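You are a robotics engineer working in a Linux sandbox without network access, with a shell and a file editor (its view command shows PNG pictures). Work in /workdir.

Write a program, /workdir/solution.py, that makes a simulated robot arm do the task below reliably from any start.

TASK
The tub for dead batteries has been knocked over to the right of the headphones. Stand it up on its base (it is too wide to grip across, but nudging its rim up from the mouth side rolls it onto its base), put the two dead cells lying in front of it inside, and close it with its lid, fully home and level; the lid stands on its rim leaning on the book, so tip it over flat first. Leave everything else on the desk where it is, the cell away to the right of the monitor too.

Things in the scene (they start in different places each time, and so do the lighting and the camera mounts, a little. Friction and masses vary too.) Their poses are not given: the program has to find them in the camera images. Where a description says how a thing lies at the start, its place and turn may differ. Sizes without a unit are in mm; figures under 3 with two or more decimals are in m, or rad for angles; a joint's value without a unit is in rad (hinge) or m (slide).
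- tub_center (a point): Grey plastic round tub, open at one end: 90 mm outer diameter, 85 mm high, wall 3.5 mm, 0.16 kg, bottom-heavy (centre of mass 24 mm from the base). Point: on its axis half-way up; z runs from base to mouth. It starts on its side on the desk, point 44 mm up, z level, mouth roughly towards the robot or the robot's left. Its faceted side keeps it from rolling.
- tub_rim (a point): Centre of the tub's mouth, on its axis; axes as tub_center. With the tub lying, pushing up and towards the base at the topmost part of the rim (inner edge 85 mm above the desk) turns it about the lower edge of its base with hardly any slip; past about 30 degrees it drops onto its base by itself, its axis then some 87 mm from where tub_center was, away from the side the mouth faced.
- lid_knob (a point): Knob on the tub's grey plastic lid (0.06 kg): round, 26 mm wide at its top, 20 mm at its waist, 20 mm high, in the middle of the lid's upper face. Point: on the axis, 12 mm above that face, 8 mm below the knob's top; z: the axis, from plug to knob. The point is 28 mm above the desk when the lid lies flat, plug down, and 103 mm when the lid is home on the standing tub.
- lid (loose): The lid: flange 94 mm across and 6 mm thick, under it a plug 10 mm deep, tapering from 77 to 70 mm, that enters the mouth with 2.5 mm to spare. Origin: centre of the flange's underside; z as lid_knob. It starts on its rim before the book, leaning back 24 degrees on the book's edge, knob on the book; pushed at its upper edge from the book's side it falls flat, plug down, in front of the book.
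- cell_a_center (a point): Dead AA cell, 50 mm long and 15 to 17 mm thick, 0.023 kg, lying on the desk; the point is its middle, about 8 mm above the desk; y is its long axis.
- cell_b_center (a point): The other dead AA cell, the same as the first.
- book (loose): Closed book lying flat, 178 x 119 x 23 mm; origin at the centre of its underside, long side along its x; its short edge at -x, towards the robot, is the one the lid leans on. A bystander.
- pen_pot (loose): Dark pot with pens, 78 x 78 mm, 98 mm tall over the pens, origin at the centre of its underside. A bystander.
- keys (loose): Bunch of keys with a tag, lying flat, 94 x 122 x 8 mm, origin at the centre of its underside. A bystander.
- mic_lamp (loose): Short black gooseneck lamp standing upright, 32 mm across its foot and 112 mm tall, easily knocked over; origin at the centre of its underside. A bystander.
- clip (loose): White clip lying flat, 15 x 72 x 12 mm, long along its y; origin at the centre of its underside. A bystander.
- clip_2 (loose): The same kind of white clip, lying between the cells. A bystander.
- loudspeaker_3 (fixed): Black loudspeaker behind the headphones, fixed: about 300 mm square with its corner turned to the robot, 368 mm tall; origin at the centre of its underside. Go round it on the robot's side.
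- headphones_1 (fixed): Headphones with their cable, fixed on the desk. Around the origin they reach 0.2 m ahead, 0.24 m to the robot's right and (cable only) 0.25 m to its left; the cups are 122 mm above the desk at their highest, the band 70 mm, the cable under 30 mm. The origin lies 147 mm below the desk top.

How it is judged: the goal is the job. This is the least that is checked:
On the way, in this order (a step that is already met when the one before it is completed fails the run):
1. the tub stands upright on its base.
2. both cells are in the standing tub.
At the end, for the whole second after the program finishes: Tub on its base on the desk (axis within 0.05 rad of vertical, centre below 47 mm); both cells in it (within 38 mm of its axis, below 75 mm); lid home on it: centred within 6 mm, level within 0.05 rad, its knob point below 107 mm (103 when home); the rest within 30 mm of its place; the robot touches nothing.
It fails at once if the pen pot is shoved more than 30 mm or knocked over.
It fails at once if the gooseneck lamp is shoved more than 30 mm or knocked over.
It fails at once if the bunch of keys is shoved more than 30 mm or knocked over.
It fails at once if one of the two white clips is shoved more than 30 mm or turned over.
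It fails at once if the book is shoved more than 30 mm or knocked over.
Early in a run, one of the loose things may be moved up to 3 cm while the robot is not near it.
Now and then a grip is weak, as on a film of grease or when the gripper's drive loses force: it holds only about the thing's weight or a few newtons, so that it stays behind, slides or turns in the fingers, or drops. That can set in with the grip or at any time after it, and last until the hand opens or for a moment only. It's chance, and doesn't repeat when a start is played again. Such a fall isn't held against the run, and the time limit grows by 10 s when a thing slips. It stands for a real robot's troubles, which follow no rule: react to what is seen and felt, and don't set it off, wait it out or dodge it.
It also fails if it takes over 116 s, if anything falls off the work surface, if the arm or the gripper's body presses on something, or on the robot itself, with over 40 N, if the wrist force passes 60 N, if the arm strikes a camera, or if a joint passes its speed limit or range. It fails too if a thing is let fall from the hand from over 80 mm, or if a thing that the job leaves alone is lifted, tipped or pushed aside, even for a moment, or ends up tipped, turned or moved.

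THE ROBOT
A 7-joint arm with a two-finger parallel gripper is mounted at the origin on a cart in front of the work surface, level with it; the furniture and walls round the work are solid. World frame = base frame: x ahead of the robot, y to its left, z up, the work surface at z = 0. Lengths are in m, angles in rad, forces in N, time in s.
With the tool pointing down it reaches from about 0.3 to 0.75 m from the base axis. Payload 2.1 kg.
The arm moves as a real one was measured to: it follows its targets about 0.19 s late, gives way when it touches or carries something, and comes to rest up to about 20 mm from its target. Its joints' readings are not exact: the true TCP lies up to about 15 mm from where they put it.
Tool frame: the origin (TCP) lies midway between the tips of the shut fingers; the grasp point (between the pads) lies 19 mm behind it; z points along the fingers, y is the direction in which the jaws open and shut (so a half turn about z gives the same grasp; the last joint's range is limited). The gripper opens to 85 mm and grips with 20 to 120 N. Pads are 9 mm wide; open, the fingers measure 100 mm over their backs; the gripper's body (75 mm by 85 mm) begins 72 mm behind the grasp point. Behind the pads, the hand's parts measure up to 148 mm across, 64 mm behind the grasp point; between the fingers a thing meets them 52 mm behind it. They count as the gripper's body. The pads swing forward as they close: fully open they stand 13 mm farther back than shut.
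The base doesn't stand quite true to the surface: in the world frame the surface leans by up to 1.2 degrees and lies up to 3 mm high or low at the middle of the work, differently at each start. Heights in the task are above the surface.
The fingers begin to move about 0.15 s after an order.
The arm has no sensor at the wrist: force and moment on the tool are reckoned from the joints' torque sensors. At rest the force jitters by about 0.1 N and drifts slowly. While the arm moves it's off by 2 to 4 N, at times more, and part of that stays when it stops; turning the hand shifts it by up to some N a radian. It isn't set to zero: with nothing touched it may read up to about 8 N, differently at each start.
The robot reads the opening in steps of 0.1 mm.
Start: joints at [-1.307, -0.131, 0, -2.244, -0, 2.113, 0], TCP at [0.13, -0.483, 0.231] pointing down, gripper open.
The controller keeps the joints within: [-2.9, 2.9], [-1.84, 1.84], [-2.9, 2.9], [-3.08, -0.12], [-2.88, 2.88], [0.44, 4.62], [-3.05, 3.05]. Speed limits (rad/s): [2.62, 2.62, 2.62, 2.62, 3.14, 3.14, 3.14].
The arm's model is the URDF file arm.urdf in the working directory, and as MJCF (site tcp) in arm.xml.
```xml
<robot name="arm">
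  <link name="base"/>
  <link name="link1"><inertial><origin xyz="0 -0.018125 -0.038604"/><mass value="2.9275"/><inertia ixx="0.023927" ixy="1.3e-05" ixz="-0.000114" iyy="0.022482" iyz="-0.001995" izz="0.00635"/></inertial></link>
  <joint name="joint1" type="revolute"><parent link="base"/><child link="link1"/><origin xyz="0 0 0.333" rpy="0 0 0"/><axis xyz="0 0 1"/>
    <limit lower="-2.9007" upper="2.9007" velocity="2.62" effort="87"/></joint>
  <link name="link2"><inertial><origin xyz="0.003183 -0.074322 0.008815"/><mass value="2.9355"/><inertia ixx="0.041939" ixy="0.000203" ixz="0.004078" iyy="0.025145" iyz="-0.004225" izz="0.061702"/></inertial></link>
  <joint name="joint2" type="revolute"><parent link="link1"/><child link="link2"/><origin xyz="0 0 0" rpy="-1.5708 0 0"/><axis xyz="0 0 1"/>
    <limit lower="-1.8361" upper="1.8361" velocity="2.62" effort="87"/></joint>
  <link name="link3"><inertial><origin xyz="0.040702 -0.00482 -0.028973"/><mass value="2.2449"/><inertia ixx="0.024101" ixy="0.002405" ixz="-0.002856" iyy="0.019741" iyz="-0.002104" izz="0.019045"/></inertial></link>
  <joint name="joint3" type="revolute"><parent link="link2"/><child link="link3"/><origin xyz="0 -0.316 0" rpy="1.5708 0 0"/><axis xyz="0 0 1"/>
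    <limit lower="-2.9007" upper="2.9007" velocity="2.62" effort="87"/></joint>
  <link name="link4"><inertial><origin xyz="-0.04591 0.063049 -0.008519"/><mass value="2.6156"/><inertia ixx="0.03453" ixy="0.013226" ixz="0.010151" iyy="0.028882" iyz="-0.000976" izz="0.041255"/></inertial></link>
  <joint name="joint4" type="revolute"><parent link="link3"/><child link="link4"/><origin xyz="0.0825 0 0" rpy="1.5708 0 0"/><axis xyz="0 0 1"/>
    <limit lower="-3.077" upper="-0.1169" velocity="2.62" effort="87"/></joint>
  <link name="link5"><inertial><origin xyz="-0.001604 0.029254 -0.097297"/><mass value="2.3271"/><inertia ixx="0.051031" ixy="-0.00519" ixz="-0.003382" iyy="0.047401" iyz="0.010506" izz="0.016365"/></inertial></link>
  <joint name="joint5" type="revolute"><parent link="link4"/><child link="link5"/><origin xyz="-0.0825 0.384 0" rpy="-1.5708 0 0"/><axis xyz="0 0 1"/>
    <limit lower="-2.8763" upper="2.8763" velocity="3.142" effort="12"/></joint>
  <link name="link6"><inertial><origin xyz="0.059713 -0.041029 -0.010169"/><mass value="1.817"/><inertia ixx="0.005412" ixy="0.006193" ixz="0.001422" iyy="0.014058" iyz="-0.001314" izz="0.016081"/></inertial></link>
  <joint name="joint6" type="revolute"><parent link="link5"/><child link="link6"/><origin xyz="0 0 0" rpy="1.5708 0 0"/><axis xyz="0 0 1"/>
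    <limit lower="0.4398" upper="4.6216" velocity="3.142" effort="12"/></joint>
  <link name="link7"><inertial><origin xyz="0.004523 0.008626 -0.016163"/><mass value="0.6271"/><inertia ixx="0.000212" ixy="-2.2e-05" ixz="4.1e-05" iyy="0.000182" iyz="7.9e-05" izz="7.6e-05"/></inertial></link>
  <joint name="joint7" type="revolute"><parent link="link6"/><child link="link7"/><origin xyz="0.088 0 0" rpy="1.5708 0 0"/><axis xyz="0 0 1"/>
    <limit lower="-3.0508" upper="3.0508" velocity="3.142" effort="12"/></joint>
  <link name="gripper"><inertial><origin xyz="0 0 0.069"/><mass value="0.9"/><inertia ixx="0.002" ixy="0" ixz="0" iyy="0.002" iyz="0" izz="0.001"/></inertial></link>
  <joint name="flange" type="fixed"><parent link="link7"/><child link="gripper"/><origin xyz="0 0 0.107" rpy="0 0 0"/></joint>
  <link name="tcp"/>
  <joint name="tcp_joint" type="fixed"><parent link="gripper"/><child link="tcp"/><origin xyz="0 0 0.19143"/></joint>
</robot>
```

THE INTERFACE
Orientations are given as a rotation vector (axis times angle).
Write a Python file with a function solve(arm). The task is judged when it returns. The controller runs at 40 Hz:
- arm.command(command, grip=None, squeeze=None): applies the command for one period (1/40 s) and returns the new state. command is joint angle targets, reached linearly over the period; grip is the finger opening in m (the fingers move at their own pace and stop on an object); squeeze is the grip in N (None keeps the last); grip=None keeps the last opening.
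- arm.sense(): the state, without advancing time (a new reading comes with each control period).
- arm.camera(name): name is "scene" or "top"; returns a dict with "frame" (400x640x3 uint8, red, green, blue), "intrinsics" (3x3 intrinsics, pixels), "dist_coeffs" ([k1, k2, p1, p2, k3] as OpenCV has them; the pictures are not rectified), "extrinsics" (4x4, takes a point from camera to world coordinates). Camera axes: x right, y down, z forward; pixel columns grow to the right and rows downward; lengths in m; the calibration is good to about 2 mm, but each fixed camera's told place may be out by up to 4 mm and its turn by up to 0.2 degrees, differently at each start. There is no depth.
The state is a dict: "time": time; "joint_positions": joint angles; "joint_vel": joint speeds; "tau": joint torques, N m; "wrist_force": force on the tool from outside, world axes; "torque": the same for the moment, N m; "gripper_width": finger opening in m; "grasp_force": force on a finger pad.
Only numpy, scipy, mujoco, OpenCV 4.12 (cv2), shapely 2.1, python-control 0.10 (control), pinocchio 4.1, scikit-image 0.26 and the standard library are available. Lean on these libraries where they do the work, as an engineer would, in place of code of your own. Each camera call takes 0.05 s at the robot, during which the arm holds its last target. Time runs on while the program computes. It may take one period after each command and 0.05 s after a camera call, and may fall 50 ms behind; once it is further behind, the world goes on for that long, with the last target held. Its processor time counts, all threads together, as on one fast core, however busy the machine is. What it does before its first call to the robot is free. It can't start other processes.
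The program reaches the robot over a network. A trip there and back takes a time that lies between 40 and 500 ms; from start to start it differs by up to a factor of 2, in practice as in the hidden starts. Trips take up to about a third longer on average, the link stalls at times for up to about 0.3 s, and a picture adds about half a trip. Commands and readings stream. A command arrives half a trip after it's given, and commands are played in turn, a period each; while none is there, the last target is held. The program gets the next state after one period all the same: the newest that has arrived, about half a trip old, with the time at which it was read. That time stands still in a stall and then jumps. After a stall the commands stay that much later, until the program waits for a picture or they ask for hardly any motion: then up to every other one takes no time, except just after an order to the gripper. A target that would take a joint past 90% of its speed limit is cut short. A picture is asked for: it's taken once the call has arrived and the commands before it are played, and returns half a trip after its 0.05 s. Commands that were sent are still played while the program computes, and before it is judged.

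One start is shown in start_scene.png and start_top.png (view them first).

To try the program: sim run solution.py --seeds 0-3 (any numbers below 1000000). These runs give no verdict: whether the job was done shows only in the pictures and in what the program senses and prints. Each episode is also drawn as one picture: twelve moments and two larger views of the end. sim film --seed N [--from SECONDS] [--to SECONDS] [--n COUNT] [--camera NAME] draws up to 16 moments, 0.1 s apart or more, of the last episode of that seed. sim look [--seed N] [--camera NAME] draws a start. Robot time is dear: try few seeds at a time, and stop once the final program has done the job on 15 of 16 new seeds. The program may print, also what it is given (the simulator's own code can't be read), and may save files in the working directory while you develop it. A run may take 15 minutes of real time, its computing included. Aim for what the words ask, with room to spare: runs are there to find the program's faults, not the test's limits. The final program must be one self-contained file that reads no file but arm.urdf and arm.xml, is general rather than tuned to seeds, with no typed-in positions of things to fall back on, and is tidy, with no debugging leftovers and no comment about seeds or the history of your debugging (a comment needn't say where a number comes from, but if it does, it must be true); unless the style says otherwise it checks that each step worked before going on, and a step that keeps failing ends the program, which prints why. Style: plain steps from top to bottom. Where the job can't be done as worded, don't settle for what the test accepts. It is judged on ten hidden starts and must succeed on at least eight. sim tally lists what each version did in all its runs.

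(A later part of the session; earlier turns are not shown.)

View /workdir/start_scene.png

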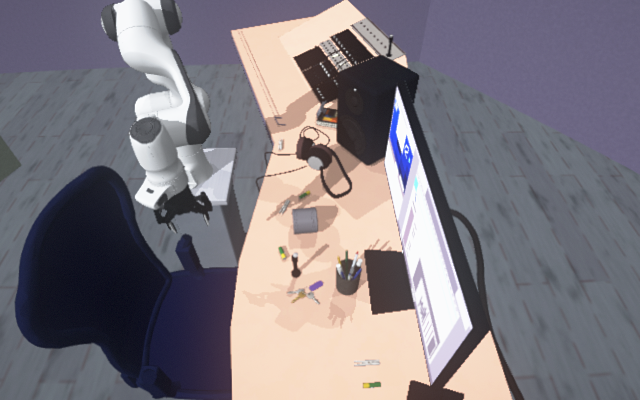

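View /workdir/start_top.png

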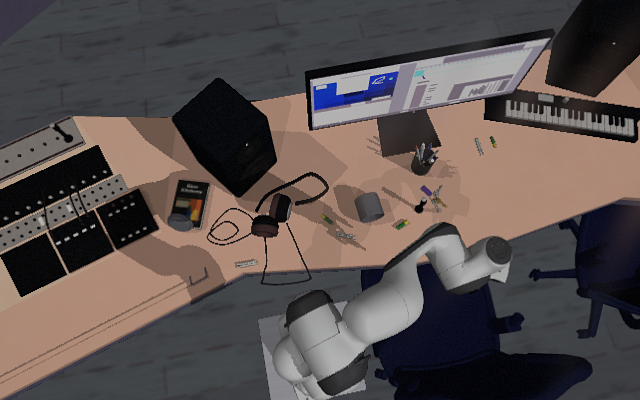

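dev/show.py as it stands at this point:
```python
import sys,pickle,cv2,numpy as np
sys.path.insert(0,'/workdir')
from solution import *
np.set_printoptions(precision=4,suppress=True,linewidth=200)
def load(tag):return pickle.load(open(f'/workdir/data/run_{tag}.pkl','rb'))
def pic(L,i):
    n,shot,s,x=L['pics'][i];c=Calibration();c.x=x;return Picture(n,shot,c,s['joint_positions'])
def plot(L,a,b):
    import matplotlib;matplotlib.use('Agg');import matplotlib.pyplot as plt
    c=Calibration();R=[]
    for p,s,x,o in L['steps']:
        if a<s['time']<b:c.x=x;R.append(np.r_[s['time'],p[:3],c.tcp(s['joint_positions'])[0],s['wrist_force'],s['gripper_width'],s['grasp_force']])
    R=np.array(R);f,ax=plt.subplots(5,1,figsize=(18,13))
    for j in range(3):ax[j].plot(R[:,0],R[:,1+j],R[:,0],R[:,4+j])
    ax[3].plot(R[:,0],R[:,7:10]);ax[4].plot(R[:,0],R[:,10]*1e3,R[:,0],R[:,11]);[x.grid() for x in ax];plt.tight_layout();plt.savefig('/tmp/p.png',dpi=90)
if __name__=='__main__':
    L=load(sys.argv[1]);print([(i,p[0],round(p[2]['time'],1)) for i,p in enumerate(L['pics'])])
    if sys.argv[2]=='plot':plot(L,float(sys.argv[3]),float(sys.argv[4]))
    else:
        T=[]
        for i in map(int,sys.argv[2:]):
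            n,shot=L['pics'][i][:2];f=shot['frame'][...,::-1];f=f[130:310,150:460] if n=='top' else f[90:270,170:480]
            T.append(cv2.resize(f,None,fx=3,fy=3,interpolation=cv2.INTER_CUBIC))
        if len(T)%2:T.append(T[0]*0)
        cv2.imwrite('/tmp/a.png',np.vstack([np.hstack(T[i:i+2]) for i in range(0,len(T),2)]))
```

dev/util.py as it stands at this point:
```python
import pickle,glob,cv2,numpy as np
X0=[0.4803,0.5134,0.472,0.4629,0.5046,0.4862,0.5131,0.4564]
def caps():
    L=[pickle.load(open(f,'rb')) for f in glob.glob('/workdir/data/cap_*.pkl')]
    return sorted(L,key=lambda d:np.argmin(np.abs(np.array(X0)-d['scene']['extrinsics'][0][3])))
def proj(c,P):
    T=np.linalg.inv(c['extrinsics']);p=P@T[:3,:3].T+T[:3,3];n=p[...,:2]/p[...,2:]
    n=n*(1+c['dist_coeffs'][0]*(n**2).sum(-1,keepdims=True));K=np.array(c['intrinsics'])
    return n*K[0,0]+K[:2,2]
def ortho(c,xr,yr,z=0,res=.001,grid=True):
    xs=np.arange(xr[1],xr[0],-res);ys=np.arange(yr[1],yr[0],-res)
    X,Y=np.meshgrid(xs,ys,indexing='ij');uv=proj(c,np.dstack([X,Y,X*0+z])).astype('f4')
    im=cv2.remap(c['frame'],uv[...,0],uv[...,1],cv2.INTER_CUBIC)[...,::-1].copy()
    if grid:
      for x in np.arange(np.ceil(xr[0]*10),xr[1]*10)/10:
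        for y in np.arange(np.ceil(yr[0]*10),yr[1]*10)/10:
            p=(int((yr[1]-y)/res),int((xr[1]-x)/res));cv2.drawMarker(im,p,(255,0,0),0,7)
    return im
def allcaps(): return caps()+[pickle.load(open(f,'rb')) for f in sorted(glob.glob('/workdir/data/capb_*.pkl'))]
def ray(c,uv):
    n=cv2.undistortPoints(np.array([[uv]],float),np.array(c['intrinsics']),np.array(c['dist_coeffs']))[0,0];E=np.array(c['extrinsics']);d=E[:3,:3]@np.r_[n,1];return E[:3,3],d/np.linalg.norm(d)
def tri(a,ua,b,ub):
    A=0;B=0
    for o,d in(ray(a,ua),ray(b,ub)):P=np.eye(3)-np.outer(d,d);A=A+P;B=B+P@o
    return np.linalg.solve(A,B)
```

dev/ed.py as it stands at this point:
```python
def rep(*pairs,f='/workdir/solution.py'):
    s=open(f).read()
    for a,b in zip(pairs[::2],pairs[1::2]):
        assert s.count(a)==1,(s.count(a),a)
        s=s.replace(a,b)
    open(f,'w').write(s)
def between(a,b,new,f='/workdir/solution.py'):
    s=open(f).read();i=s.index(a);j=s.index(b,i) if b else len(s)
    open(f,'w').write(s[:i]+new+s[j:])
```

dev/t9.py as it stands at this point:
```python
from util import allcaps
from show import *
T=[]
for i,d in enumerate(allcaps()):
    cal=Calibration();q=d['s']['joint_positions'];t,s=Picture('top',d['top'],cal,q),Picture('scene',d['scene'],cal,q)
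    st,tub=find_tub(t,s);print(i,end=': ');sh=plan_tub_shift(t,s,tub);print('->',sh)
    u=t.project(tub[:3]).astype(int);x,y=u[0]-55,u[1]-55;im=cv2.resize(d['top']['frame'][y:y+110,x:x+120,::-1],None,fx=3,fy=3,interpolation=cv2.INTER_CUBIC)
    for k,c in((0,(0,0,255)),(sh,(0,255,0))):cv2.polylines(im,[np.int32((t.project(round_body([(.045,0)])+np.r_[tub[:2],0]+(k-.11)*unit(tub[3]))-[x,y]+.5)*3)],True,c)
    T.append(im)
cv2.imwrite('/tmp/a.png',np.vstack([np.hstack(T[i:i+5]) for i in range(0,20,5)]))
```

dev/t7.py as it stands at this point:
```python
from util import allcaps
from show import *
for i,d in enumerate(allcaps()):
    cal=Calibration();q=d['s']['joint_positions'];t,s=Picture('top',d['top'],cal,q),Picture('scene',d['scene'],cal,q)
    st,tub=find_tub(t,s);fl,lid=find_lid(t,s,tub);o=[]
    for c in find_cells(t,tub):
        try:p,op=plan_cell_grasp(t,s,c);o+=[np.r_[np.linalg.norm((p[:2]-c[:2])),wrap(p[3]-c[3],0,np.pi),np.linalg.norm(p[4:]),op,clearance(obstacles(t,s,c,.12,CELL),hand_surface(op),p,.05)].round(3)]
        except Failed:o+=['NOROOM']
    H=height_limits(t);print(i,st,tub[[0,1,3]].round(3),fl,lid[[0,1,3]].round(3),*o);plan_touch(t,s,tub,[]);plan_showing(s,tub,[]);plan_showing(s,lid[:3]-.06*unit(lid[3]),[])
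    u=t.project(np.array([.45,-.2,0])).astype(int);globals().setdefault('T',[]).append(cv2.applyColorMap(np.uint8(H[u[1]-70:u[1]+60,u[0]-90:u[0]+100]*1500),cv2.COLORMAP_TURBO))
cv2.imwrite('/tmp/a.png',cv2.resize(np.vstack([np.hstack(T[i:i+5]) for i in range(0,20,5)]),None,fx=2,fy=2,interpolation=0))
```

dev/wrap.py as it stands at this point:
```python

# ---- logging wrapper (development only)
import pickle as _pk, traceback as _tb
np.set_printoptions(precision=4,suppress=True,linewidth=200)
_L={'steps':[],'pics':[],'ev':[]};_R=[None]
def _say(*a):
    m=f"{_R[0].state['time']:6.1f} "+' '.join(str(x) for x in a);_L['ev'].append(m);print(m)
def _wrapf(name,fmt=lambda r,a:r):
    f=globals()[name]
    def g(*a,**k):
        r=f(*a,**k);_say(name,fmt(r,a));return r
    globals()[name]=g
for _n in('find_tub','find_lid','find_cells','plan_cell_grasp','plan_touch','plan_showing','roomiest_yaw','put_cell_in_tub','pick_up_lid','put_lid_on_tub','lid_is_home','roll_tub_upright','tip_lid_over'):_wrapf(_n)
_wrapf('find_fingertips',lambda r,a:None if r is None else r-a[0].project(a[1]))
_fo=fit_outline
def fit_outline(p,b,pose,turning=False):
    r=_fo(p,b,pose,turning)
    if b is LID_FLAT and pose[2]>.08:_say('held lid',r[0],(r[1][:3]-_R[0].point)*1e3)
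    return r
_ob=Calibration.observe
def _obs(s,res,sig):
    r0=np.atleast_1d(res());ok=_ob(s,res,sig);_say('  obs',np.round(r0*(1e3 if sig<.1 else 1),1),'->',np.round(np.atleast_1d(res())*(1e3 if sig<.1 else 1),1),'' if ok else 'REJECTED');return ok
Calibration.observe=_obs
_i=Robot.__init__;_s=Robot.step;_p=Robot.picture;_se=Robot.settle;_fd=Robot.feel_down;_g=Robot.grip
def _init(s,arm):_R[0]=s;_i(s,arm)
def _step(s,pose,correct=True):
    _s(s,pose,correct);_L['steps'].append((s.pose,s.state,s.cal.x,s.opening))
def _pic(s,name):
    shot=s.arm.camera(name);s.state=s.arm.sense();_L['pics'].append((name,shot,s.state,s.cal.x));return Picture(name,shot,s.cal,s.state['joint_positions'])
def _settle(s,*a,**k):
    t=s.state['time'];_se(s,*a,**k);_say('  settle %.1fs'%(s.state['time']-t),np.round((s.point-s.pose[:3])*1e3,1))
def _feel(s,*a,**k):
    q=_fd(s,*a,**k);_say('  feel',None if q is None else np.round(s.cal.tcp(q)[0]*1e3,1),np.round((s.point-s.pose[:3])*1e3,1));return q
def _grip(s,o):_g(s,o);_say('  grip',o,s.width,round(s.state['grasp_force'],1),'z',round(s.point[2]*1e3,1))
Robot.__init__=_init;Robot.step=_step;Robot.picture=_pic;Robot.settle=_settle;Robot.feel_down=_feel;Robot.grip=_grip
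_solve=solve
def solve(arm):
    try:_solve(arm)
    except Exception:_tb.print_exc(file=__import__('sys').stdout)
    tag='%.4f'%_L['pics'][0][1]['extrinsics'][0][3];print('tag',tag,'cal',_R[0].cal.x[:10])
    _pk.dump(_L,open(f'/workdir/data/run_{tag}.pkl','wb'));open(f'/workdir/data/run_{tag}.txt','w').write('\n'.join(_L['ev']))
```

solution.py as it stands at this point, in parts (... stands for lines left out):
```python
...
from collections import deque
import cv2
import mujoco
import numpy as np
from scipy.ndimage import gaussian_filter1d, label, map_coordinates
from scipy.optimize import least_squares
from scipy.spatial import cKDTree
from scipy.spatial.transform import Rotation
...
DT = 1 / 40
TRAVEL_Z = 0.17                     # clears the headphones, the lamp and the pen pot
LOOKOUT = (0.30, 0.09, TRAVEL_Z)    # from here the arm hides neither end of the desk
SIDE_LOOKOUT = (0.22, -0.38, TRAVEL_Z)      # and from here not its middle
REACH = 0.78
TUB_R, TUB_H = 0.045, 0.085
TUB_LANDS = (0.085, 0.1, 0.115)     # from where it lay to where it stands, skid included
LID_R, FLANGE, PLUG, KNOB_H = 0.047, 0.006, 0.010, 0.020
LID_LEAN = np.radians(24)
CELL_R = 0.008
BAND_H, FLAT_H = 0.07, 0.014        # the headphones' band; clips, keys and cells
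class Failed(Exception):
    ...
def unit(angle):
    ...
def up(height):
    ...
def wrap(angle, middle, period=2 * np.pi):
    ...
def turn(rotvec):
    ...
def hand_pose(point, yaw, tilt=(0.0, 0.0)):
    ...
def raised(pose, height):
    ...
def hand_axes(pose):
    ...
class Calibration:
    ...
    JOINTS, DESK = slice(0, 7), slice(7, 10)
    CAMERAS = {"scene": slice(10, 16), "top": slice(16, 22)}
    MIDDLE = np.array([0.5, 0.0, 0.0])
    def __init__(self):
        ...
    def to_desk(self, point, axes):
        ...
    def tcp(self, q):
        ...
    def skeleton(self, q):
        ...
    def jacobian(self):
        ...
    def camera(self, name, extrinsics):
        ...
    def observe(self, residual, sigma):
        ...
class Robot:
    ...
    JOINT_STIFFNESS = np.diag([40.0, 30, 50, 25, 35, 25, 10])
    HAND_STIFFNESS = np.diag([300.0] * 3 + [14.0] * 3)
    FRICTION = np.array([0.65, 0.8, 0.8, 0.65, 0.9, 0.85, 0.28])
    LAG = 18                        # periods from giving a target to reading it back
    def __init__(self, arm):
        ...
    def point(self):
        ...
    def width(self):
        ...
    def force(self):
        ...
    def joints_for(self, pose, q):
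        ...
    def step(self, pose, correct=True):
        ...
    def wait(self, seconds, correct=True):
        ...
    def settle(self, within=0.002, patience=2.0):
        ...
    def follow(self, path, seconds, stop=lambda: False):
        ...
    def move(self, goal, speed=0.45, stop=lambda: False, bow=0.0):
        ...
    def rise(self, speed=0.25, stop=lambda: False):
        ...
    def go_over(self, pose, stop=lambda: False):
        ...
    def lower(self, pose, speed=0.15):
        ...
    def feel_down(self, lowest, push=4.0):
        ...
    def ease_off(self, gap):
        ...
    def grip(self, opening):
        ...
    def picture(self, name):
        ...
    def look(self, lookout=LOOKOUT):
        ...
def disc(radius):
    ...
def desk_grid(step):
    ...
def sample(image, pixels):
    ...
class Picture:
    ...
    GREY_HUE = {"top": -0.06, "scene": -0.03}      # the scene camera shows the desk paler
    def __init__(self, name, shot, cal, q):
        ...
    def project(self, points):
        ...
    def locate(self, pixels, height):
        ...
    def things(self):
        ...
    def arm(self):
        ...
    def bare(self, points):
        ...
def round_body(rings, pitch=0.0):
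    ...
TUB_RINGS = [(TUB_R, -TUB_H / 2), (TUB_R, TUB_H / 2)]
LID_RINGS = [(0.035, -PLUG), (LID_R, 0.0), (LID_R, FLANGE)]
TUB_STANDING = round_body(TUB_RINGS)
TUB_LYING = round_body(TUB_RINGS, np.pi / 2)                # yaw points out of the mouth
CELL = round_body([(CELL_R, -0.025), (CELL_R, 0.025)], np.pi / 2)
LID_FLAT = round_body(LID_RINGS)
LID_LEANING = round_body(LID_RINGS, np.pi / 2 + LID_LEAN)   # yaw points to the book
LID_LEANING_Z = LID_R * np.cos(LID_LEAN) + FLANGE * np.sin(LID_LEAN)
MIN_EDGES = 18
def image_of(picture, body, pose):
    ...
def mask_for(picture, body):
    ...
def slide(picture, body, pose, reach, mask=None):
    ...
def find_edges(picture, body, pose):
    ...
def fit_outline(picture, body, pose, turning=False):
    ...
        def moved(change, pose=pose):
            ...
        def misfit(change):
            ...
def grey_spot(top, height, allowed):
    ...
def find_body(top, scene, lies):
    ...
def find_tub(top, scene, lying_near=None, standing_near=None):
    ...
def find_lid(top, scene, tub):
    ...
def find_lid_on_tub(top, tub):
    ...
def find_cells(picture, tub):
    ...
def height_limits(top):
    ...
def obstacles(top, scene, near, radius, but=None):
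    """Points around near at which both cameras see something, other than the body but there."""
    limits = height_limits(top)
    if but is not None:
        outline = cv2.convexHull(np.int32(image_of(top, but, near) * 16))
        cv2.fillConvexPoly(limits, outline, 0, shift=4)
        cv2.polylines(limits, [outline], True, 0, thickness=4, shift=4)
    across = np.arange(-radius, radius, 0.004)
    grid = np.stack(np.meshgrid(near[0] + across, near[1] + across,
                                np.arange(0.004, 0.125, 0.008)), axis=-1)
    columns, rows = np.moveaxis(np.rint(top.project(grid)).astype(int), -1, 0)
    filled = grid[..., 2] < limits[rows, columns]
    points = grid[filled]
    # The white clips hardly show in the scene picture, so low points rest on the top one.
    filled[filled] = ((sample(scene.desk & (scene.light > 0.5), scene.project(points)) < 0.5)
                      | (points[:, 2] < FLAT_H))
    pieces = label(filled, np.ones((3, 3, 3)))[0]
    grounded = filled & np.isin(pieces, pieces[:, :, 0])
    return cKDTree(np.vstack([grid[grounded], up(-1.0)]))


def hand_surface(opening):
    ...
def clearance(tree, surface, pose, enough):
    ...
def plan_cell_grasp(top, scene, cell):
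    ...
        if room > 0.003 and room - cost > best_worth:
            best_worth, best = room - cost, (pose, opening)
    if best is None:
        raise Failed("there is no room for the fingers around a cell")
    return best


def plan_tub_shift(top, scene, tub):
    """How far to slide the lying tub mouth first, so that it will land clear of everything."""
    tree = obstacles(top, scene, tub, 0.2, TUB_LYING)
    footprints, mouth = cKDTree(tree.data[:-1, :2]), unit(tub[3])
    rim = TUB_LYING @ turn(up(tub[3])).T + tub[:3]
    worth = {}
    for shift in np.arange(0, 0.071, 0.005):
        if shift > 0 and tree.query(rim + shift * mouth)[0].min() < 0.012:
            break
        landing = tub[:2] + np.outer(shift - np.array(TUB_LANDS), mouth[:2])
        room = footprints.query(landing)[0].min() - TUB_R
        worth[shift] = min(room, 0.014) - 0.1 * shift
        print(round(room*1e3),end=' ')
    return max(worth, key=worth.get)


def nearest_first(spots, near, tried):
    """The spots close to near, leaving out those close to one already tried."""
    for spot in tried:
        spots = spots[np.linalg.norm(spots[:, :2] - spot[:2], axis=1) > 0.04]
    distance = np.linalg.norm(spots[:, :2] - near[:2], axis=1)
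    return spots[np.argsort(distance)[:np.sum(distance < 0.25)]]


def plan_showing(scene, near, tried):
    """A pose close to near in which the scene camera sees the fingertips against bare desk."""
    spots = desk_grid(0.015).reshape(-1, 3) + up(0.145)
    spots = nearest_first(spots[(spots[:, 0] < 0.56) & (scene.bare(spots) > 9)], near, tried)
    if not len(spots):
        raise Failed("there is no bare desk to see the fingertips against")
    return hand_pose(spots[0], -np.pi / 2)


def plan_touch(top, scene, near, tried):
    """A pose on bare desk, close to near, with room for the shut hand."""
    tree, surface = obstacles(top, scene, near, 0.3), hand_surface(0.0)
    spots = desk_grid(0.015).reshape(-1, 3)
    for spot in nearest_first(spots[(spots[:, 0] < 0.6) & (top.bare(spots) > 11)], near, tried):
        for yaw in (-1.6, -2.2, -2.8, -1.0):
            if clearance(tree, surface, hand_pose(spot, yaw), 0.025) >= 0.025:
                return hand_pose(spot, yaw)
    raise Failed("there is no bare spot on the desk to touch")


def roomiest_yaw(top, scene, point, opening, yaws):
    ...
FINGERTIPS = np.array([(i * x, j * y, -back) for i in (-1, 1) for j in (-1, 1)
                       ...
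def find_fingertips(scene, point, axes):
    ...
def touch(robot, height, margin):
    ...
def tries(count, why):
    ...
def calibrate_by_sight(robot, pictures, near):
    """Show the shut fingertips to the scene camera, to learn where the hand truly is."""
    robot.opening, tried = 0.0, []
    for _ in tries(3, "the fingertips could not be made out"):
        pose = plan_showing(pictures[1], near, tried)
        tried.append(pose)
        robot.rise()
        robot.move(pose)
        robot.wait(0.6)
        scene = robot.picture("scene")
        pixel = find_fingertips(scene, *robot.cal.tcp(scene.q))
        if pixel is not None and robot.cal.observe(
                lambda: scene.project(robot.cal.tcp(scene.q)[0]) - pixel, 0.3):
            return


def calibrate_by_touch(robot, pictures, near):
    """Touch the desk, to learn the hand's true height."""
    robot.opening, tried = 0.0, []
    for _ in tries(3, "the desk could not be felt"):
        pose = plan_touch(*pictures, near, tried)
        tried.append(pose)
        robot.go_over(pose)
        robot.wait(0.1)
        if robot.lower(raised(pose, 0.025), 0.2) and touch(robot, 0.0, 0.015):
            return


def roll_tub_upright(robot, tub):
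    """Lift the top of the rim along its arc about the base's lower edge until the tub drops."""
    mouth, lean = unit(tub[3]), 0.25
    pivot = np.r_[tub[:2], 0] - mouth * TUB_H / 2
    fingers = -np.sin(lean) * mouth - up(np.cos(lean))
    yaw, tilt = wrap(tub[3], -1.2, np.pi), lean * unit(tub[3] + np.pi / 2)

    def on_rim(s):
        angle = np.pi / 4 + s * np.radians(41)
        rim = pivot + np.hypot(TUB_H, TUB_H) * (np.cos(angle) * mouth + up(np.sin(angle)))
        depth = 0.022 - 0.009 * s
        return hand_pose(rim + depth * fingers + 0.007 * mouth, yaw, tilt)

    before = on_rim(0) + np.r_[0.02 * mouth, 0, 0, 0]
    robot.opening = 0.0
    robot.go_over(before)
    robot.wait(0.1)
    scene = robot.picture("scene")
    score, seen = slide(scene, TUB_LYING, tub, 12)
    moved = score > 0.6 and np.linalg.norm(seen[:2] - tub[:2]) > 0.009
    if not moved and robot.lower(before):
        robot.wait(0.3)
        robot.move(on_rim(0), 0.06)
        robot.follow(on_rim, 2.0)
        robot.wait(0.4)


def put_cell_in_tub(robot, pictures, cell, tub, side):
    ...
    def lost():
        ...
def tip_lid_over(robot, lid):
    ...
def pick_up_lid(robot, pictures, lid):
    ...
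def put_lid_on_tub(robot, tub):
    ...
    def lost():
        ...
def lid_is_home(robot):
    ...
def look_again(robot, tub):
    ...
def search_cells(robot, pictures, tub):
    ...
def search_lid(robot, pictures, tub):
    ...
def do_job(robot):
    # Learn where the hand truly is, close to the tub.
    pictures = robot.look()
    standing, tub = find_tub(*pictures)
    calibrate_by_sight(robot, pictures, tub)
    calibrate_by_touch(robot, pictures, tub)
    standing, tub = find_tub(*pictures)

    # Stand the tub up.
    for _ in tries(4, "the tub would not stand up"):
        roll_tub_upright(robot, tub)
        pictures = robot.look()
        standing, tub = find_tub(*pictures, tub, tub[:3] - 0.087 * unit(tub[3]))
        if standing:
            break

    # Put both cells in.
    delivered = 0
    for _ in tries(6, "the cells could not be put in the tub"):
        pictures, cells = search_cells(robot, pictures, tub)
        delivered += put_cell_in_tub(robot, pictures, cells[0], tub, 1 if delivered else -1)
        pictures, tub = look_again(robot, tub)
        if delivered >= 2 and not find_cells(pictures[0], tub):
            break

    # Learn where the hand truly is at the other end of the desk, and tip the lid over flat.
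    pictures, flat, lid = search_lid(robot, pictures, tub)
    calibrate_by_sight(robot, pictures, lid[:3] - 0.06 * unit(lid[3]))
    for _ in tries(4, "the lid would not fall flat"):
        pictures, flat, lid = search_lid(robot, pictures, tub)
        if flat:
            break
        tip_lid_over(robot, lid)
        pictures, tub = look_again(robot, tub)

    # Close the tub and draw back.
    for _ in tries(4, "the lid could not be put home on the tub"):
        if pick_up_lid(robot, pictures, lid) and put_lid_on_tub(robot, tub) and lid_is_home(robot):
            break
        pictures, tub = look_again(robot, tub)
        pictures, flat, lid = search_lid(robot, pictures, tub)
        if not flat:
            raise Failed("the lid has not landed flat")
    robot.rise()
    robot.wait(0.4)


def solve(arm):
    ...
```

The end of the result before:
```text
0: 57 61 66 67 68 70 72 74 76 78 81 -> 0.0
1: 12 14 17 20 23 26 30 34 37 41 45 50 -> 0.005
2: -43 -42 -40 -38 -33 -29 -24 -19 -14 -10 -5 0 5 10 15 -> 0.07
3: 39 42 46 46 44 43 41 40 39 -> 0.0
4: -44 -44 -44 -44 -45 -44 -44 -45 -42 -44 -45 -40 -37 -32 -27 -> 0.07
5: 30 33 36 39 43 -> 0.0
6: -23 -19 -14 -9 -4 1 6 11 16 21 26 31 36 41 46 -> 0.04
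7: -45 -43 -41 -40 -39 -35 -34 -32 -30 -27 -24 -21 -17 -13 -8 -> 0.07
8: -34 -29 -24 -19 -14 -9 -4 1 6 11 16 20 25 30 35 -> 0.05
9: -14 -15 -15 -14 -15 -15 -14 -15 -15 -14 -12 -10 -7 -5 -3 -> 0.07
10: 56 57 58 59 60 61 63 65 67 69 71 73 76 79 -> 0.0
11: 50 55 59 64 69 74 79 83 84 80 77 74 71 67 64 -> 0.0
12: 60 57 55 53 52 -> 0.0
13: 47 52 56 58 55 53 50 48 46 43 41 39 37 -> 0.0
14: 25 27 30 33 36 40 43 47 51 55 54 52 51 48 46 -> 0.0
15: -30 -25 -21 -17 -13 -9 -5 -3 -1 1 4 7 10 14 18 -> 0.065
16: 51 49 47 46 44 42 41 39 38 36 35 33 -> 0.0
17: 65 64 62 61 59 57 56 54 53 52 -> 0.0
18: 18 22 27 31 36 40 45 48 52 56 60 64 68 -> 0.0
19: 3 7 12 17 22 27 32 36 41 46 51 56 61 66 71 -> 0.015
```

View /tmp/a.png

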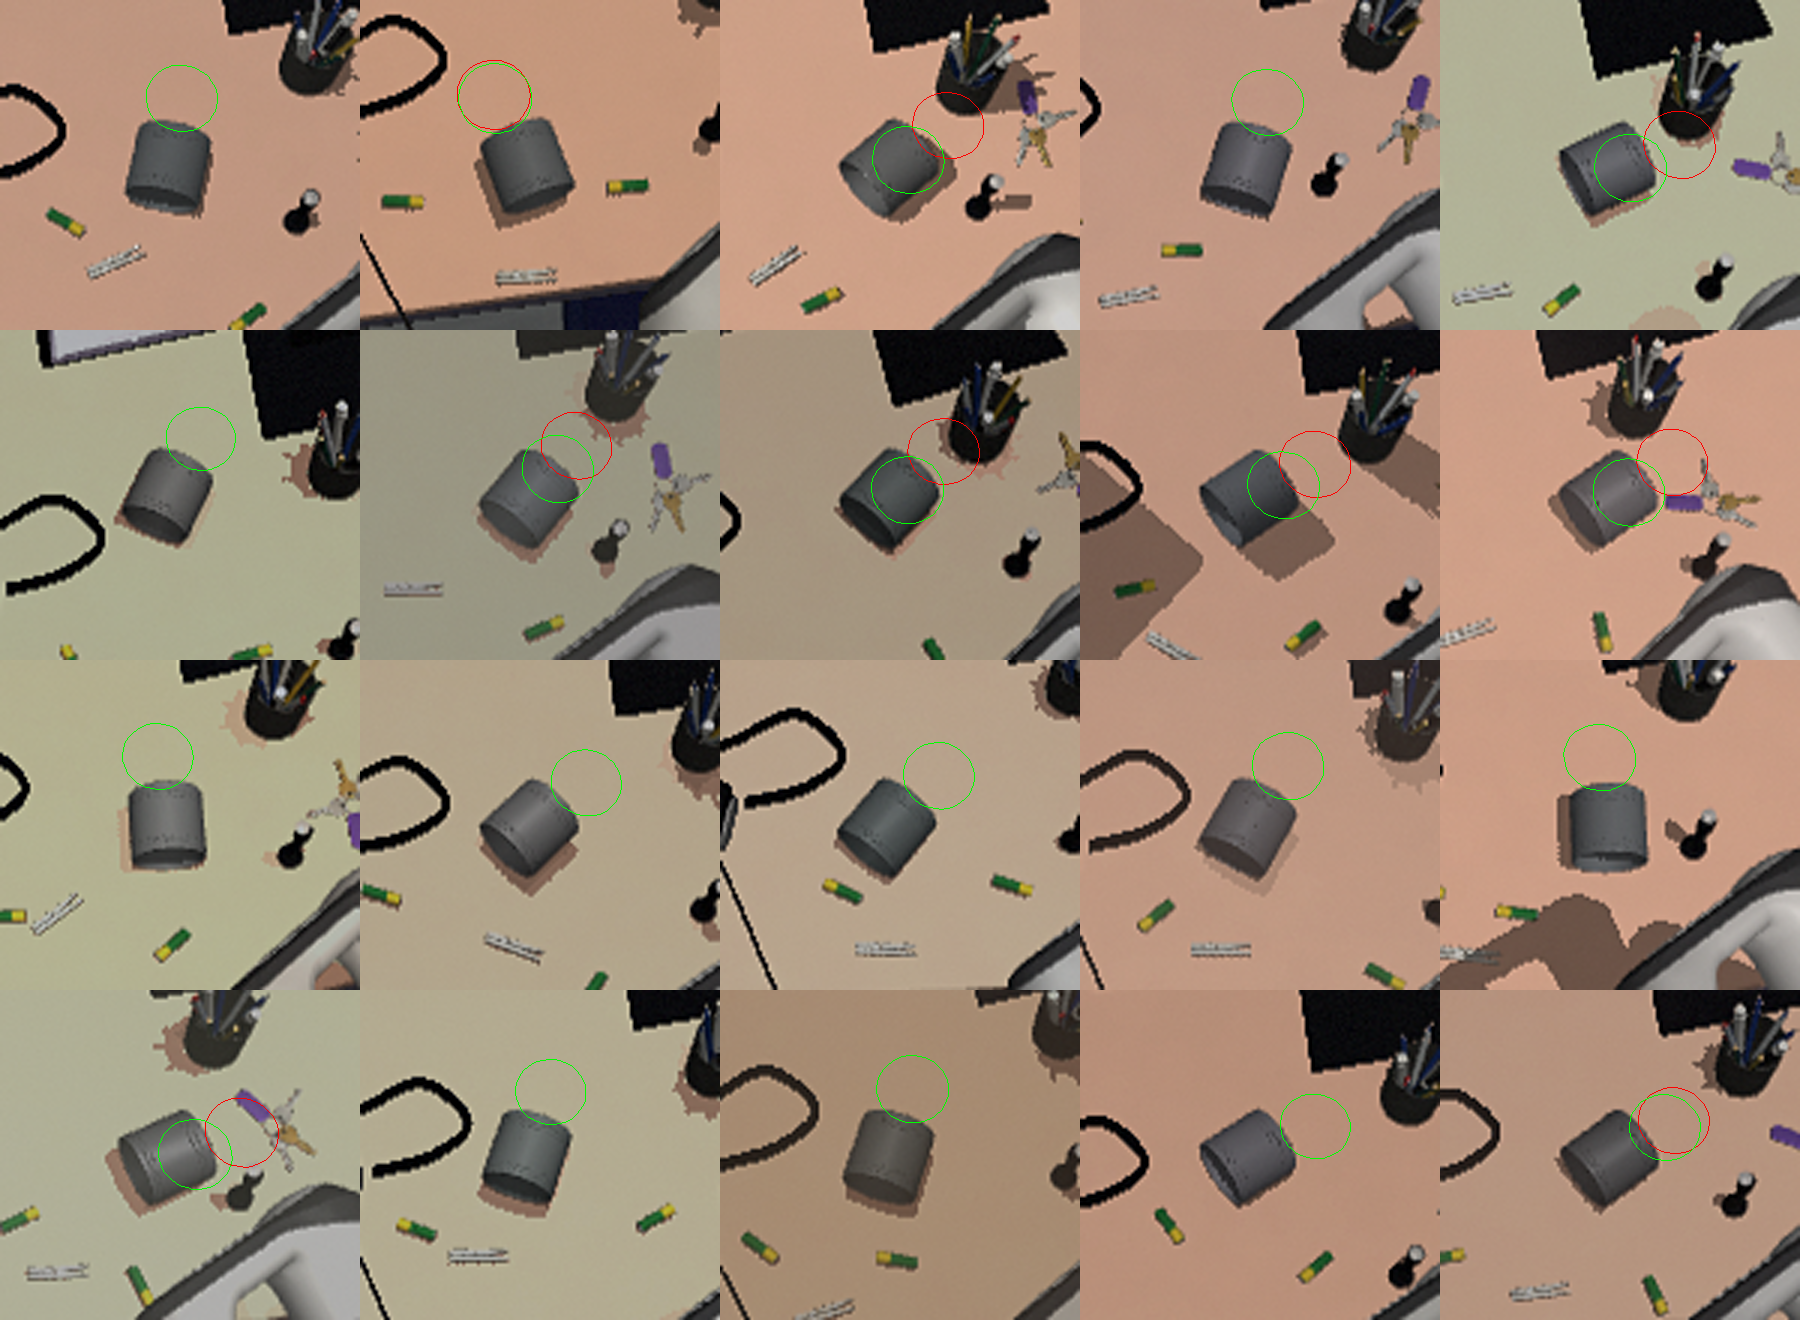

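```bash
cd /workdir/dev; python - <<'E'
from show import *
from util import tri
L=load('0.0113');P=[pic(L,4),pic(L,5)];o=[p.project(np.array([.55,-.48,.03])).astype(int)-35 for p in P]
for a,b in(((293,467),(1315,640)),((341,492),(1275,682)),((289,595),(1163,598)),((246,497),(1218,568)),((380,525),(1283,578))):
    print(tri(L['pics'][7][1],o[0]+(np.array(a)-[0,455]+.5)/6.5-.5,L['pics'][8][1],o[1]+(np.array(b)-[910,455]+.5)/6.5-.5))
T=[]
for k in(0,1):
    u=P[k].project(np.array([.57,-.5,.06])).astype(int);x,y=u-35
    im=cv2.resize(L['pics'][4+k][1]['frame'][y:y+70,x:x+70,::-1],None,fx=12,fy=12,interpolation=cv2.INTER_CUBIC)
    for r,z in((.034,0),(.039,.098),(.045,.15)):cv2.polylines(im,[np.int32((P[k].project(round_body([(r,z)])+[.572,-.503,0])-[x,y]+.5)*12)],True,(0,0,255))
    T.append(im)
cv2.imwrite('/tmp/a.png',np.hstack(T))
E
```

View /tmp/a.png

```text
[ 0.6258 -0.5192  0.1379]
[ 0.6053 -0.54    0.1364]
[ 0.5557 -0.4925  0.137 ]
[ 0.594  -0.4848  0.1588]
[ 0.5847 -0.5303  0.1926]
```

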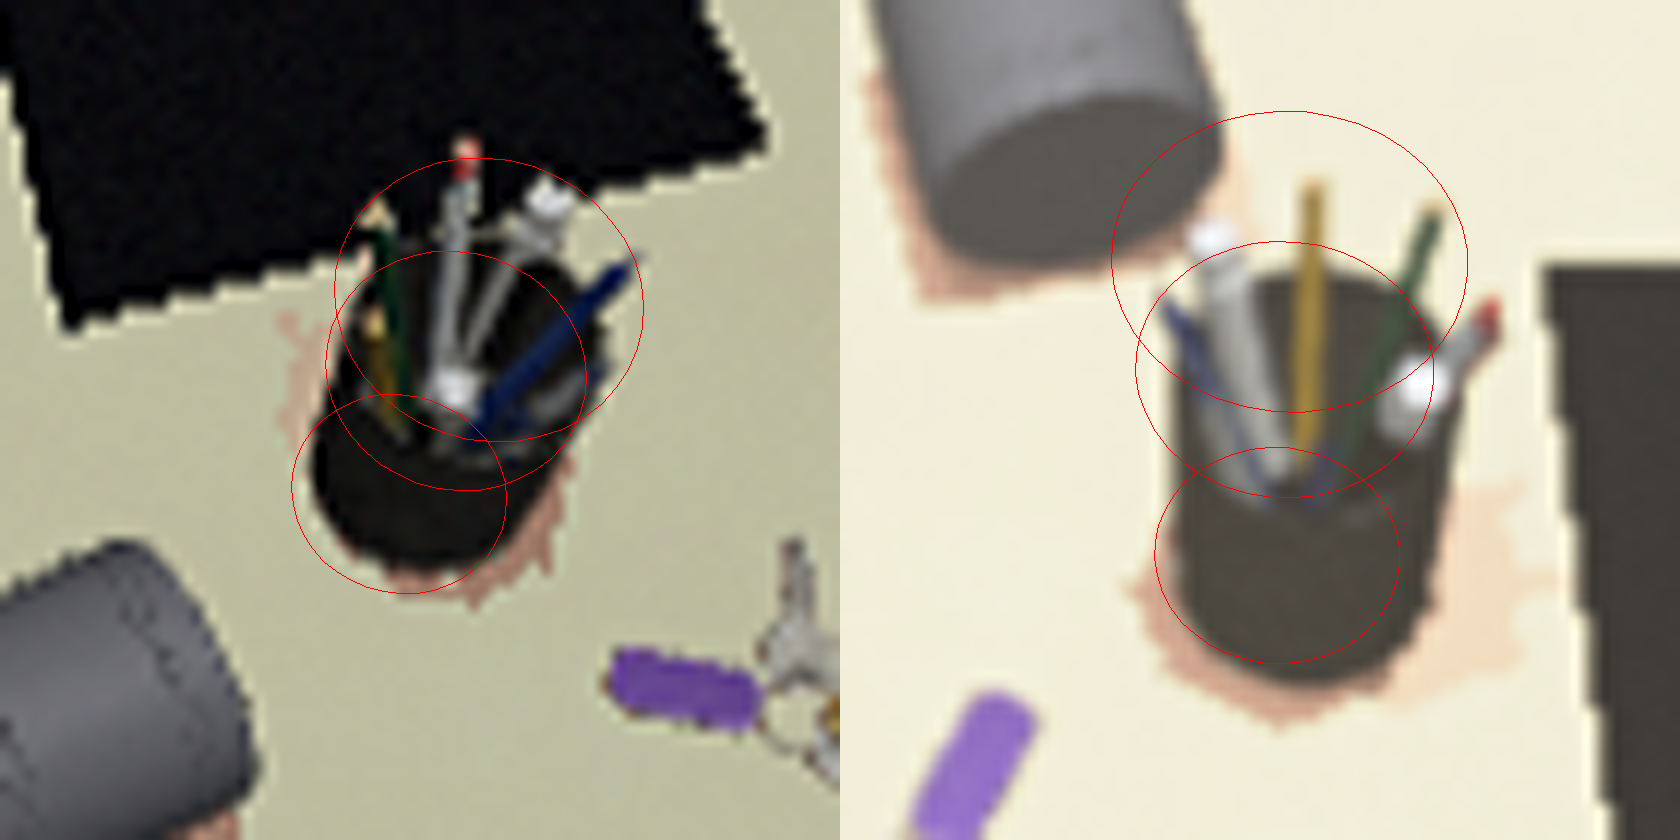

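```bash
cd /workdir/dev; python - <<'E'
from ed import *
between('    across = np.arange(-radius','    pieces = label','''    across = np.arange(-radius, radius, 0.004)
    grid = np.stack(np.meshgrid(near[0] + across, near[1] + across,
                                np.arange(0.004, 0.15, 0.008)), axis=-1)
    columns, rows = np.moveaxis(np.rint(top.project(grid)).astype(int), -1, 0)
    limit = limits[rows, columns]
    filled = grid[..., 2] < limit
    # The white clips hardly show in the scene picture, so flat things rest on the top one.
    filled[filled] = ((sample(scene.desk & (scene.light > 0.5), scene.project(grid[filled])) < 0.5)
                      | (limit[filled] < 2 * FLAT_H))
''')
between('def plan_tub_shift','def nearest_first','''def plan_tub_shift(top, scene, tub):
    """How far to slide the lying tub mouth first, so that it will land clear of everything."""
    points, mouth = obstacles(top, scene, tub, 0.2, TUB_LYING).data, unit(tub[3])
    footprints = cKDTree(points[points[:, 2] < 0.022, :2])
    worth = {}
    for shift in np.arange(0, 0.091, 0.005):
        ahead = tub[:3] + (shift + TUB_H / 2) * mouth
        lip = ahead + np.outer(np.linspace(-0.03, 0.03, 7), unit(tub[3] + np.pi / 2))
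        if shift > 0 and footprints.query(lip[:, :2])[0].min() < 0.018:
            break
        landing = tub[:2] + np.outer(shift - np.array(TUB_LANDS), mouth[:2])
        room = footprints.query(landing)[0].min() - TUB_R
        worth[shift] = min(room, 0.02) - 0.1 * shift
        print(round(room*1e3),end=' ')
    return max(worth, key=worth.get)


''')
rep('+ up(0.145)','+ up(TRAVEL_Z)','''        robot.rise()
        robot.move(pose)
''','''        robot.go_over(pose)
''','plan_touch(top, scene, near, tried):\n    """A pose on bare desk, close to near, with room for the shut hand."""\n    tree, surface = obstacles(top, scene, near, 0.3)','plan_touch(top, scene, near, tried):\n    """A pose on bare desk, close to near, with room for the shut hand."""\n    tree, surface = obstacles(top, scene, near, 0.27)','distance < 0.25','distance < 0.2',
'def roll_tub_upright','''def slide_tub(robot, tub, shift):
    """Push the lying tub mouth first, with two fingertips against its base."""
    mouth = unit(tub[3])
    base = np.r_[tub[:2], 0.06] - (TUB_H / 2 + 0.0045) * mouth
    yaw, tilt = wrap(tub[3], -1.8, np.pi), -0.13 * unit(tub[3] + np.pi / 2)
    behind = hand_pose(base - 0.012 * mouth, yaw, tilt)
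    robot.opening = 0.03
    robot.go_over(behind)
    robot.settle(0.003, 1.0)
    if robot.lower(behind):
        robot.move(hand_pose(base + shift * mouth, yaw, tilt), 0.06)
        robot.move(hand_pose(base + (shift - 0.01) * mouth, yaw, tilt))


def roll_tub_upright''')
between('    standing, tub = find_tub(*pictures)\n\n    # Stand','    # Put both','''
    # Stand the tub up, first sliding it away from anything that it would land on.
    pictures = robot.look()
    standing, tub = find_tub(*pictures)
    for _ in tries(5, "the tub would not stand up"):
        shift = plan_tub_shift(*pictures, tub)
        if shift > 0.012:
            slide_tub(robot, tub, shift)
            tub[:3] += shift * unit(tub[3])
        else:
            roll_tub_upright(robot, tub)
        pictures = robot.look()
        standing, tub = find_tub(*pictures, tub, tub[:3] - TUB_LANDS[1] * unit(tub[3]))
        if standing:
            break

''')
rep("'plan_touch',","'plan_touch','plan_tub_shift','slide_tub',",f='wrap.py')
E
python t9.py;python t7.py | cut -c1-140;  sed -i "/print(round(room/d" ../solution.py
```

View /tmp/a.png

```text
0: 60 64 69 73 78 83 87 89 89 -> 0.0
1: 19 22 26 30 34 37 41 45 49 53 57 -> 0.005
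2: -35 -31 -27 -23 -19 -15 -10 -5 0 5 9 14 19 24 29 34 39 44 -> 0.065
3: 55 52 50 47 45 43 42 40 -> 0.0
4: -42 -42 -41 -39 -36 -31 -27 -22 -17 -12 -8 -4 1 5 10 15 20 25 29 -> 0.08
5: 32 34 37 40 43 46 49 -> 0.0
6: -10 -5 0 5 10 15 20 25 30 35 40 45 50 50 50 50 50 -> 0.03
7: -41 -37 -32 -28 -24 -19 -15 -11 -6 -2 3 8 13 17 22 27 32 37 42 -> 0.07
8: -14 -10 -5 0 4 9 14 19 24 29 34 38 43 48 53 58 63 68 -> 0.04
9: -14 -15 -15 -14 -15 -15 -14 -15 -15 -14 -12 -10 -7 -5 -3 0 4 7 11 -> 0.09
10: 58 62 67 72 76 80 82 84 87 89 92 95 98 -> 0.0
11: 50 55 59 64 69 74 79 83 87 83 80 77 74 71 68 65 63 61 58 -> 0.0
12: 65 64 62 61 -> 0.0
13: 63 64 61 59 56 54 51 49 47 46 45 43 -> 0.0
14: 49 52 55 58 61 65 66 64 62 59 57 56 54 52 50 49 47 46 46 -> 0.0
15: -30 -25 -21 -17 -13 -9 -5 0 4 9 14 16 17 18 19 20 21 23 25 -> 0.075
16: 54 52 49 47 44 42 41 39 38 37 36 -> 0.0
17: 66 64 62 61 59 58 57 57 56 -> 0.0
18: 25 28 31 35 38 41 45 48 52 56 60 -> 0.0
19: 18 23 28 33 38 43 48 53 58 63 68 73 78 82 84 85 87 89 91 -> 0.005
0 False [ 0.489 -0.286  2.712] False [ 0.484  0.385 -0.275] [0.    0.    0.    0.042 0.025] [0.    0.    0.    0.042 0.05 ]
1 False [ 0.405 -0.226  3.206] False [ 0.464  0.374 -0.245] [0.    0.    0.    0.042 0.037] [0.    0.    0.    0.042 0.036]
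2 False [ 0.49  -0.376  2.042] False [ 0.546  0.385 -0.205] [0.    0.    0.    0.042 0.016] [0.    0.    0.    0.042 0.029]
3 False [ 0.444 -0.336  2.587] False [ 0.511  0.36  -0.296] [0.    0.    0.    0.042 0.018] [0.01  0.    0.    0.042 0.02 ]
4 False [ 0.519 -0.379  1.759] False [ 0.508  0.379 -0.278] [0.    0.    0.    0.042 0.041] [0.    0.    0.    0.042 0.036]
5 False [ 0.596 -0.267  2.453] False [ 0.53   0.369 -0.326] [0.    0.    0.    0.042 0.02 ] [0.    0.    0.    0.042 0.049]
6 False [ 0.46  -0.374  2.27 ] False [ 0.53   0.377 -0.211] [0.    0.    0.    0.042 0.033] [0.    0.    0.    0.042 0.029]
7 False [ 0.529 -0.354  2.083] False [ 0.497  0.381 -0.066] [0.    0.    0.2   0.042 0.017] [0.    0.    0.    0.042 0.05 ]
8 False [ 0.515 -0.302  1.982] False [ 0.505  0.38  -0.395] [0.    0.    0.1   0.042 0.019] [0.    0.    0.    0.042 0.05 ]
9 False [ 0.469 -0.42   1.891] False [ 0.479  0.386 -0.223] [0.    0.    0.    0.042 0.035] [0.    0.    0.    0.042 0.05 ]
10 False [ 0.467 -0.325  2.897] False [ 0.53   0.369 -0.158] [0.    0.    0.    0.042 0.024] [ 0.    -0.     0.     0.042  0.033]
11 False [ 0.514 -0.264  2.174] False [ 0.52   0.38  -0.236] [ 0.01  -0.     0.2    0.042  0.012] [0.    0.    0.    0.042 0.046]
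12 False [ 0.46  -0.206  2.258] False [ 0.461  0.394 -0.353] [0.01  0.5   0.361 0.042 0.015] [0.    0.    0.    0.042 0.016]
13 False [ 0.507 -0.236  2.417] False [ 0.488  0.408 -0.326] [0.    0.    0.    0.042 0.021] [0.    0.    0.    0.042 0.015]
14 False [ 0.443 -0.349  2.921] False [ 0.507  0.376 -0.092] [0.    0.    0.    0.042 0.028] [0.    0.    0.    0.042 0.039]
15 False [ 0.434 -0.371  1.819] False [ 0.435  0.397 -0.26 ] [ 0.    -0.     0.     0.042  0.029] [0.    0.    0.    0.042 0.045]
16 False [ 0.506 -0.234  2.608] False [ 0.508  0.357 -0.145] [ 0.    -0.     0.     0.042  0.038] [ 0.    -0.25   0.     0.042  0.013]
17 False [ 0.478 -0.24   2.575] False [ 0.483  0.361 -0.153] [0.    0.    0.    0.042 0.016] [0.    0.    0.2   0.042 0.021]
18 False [ 0.545 -0.297  1.969] False [ 0.53   0.369 -0.145] [0.    0.5   0.1   0.042 0.014] [0.    0.    0.    0.042 0.014]
19 False [ 0.495 -0.297  2.001] False [ 0.493  0.385 -0.102] [0.    0.    0.    0.042 0.016] [0.    0.    0.    0.042 0.05 ]
```

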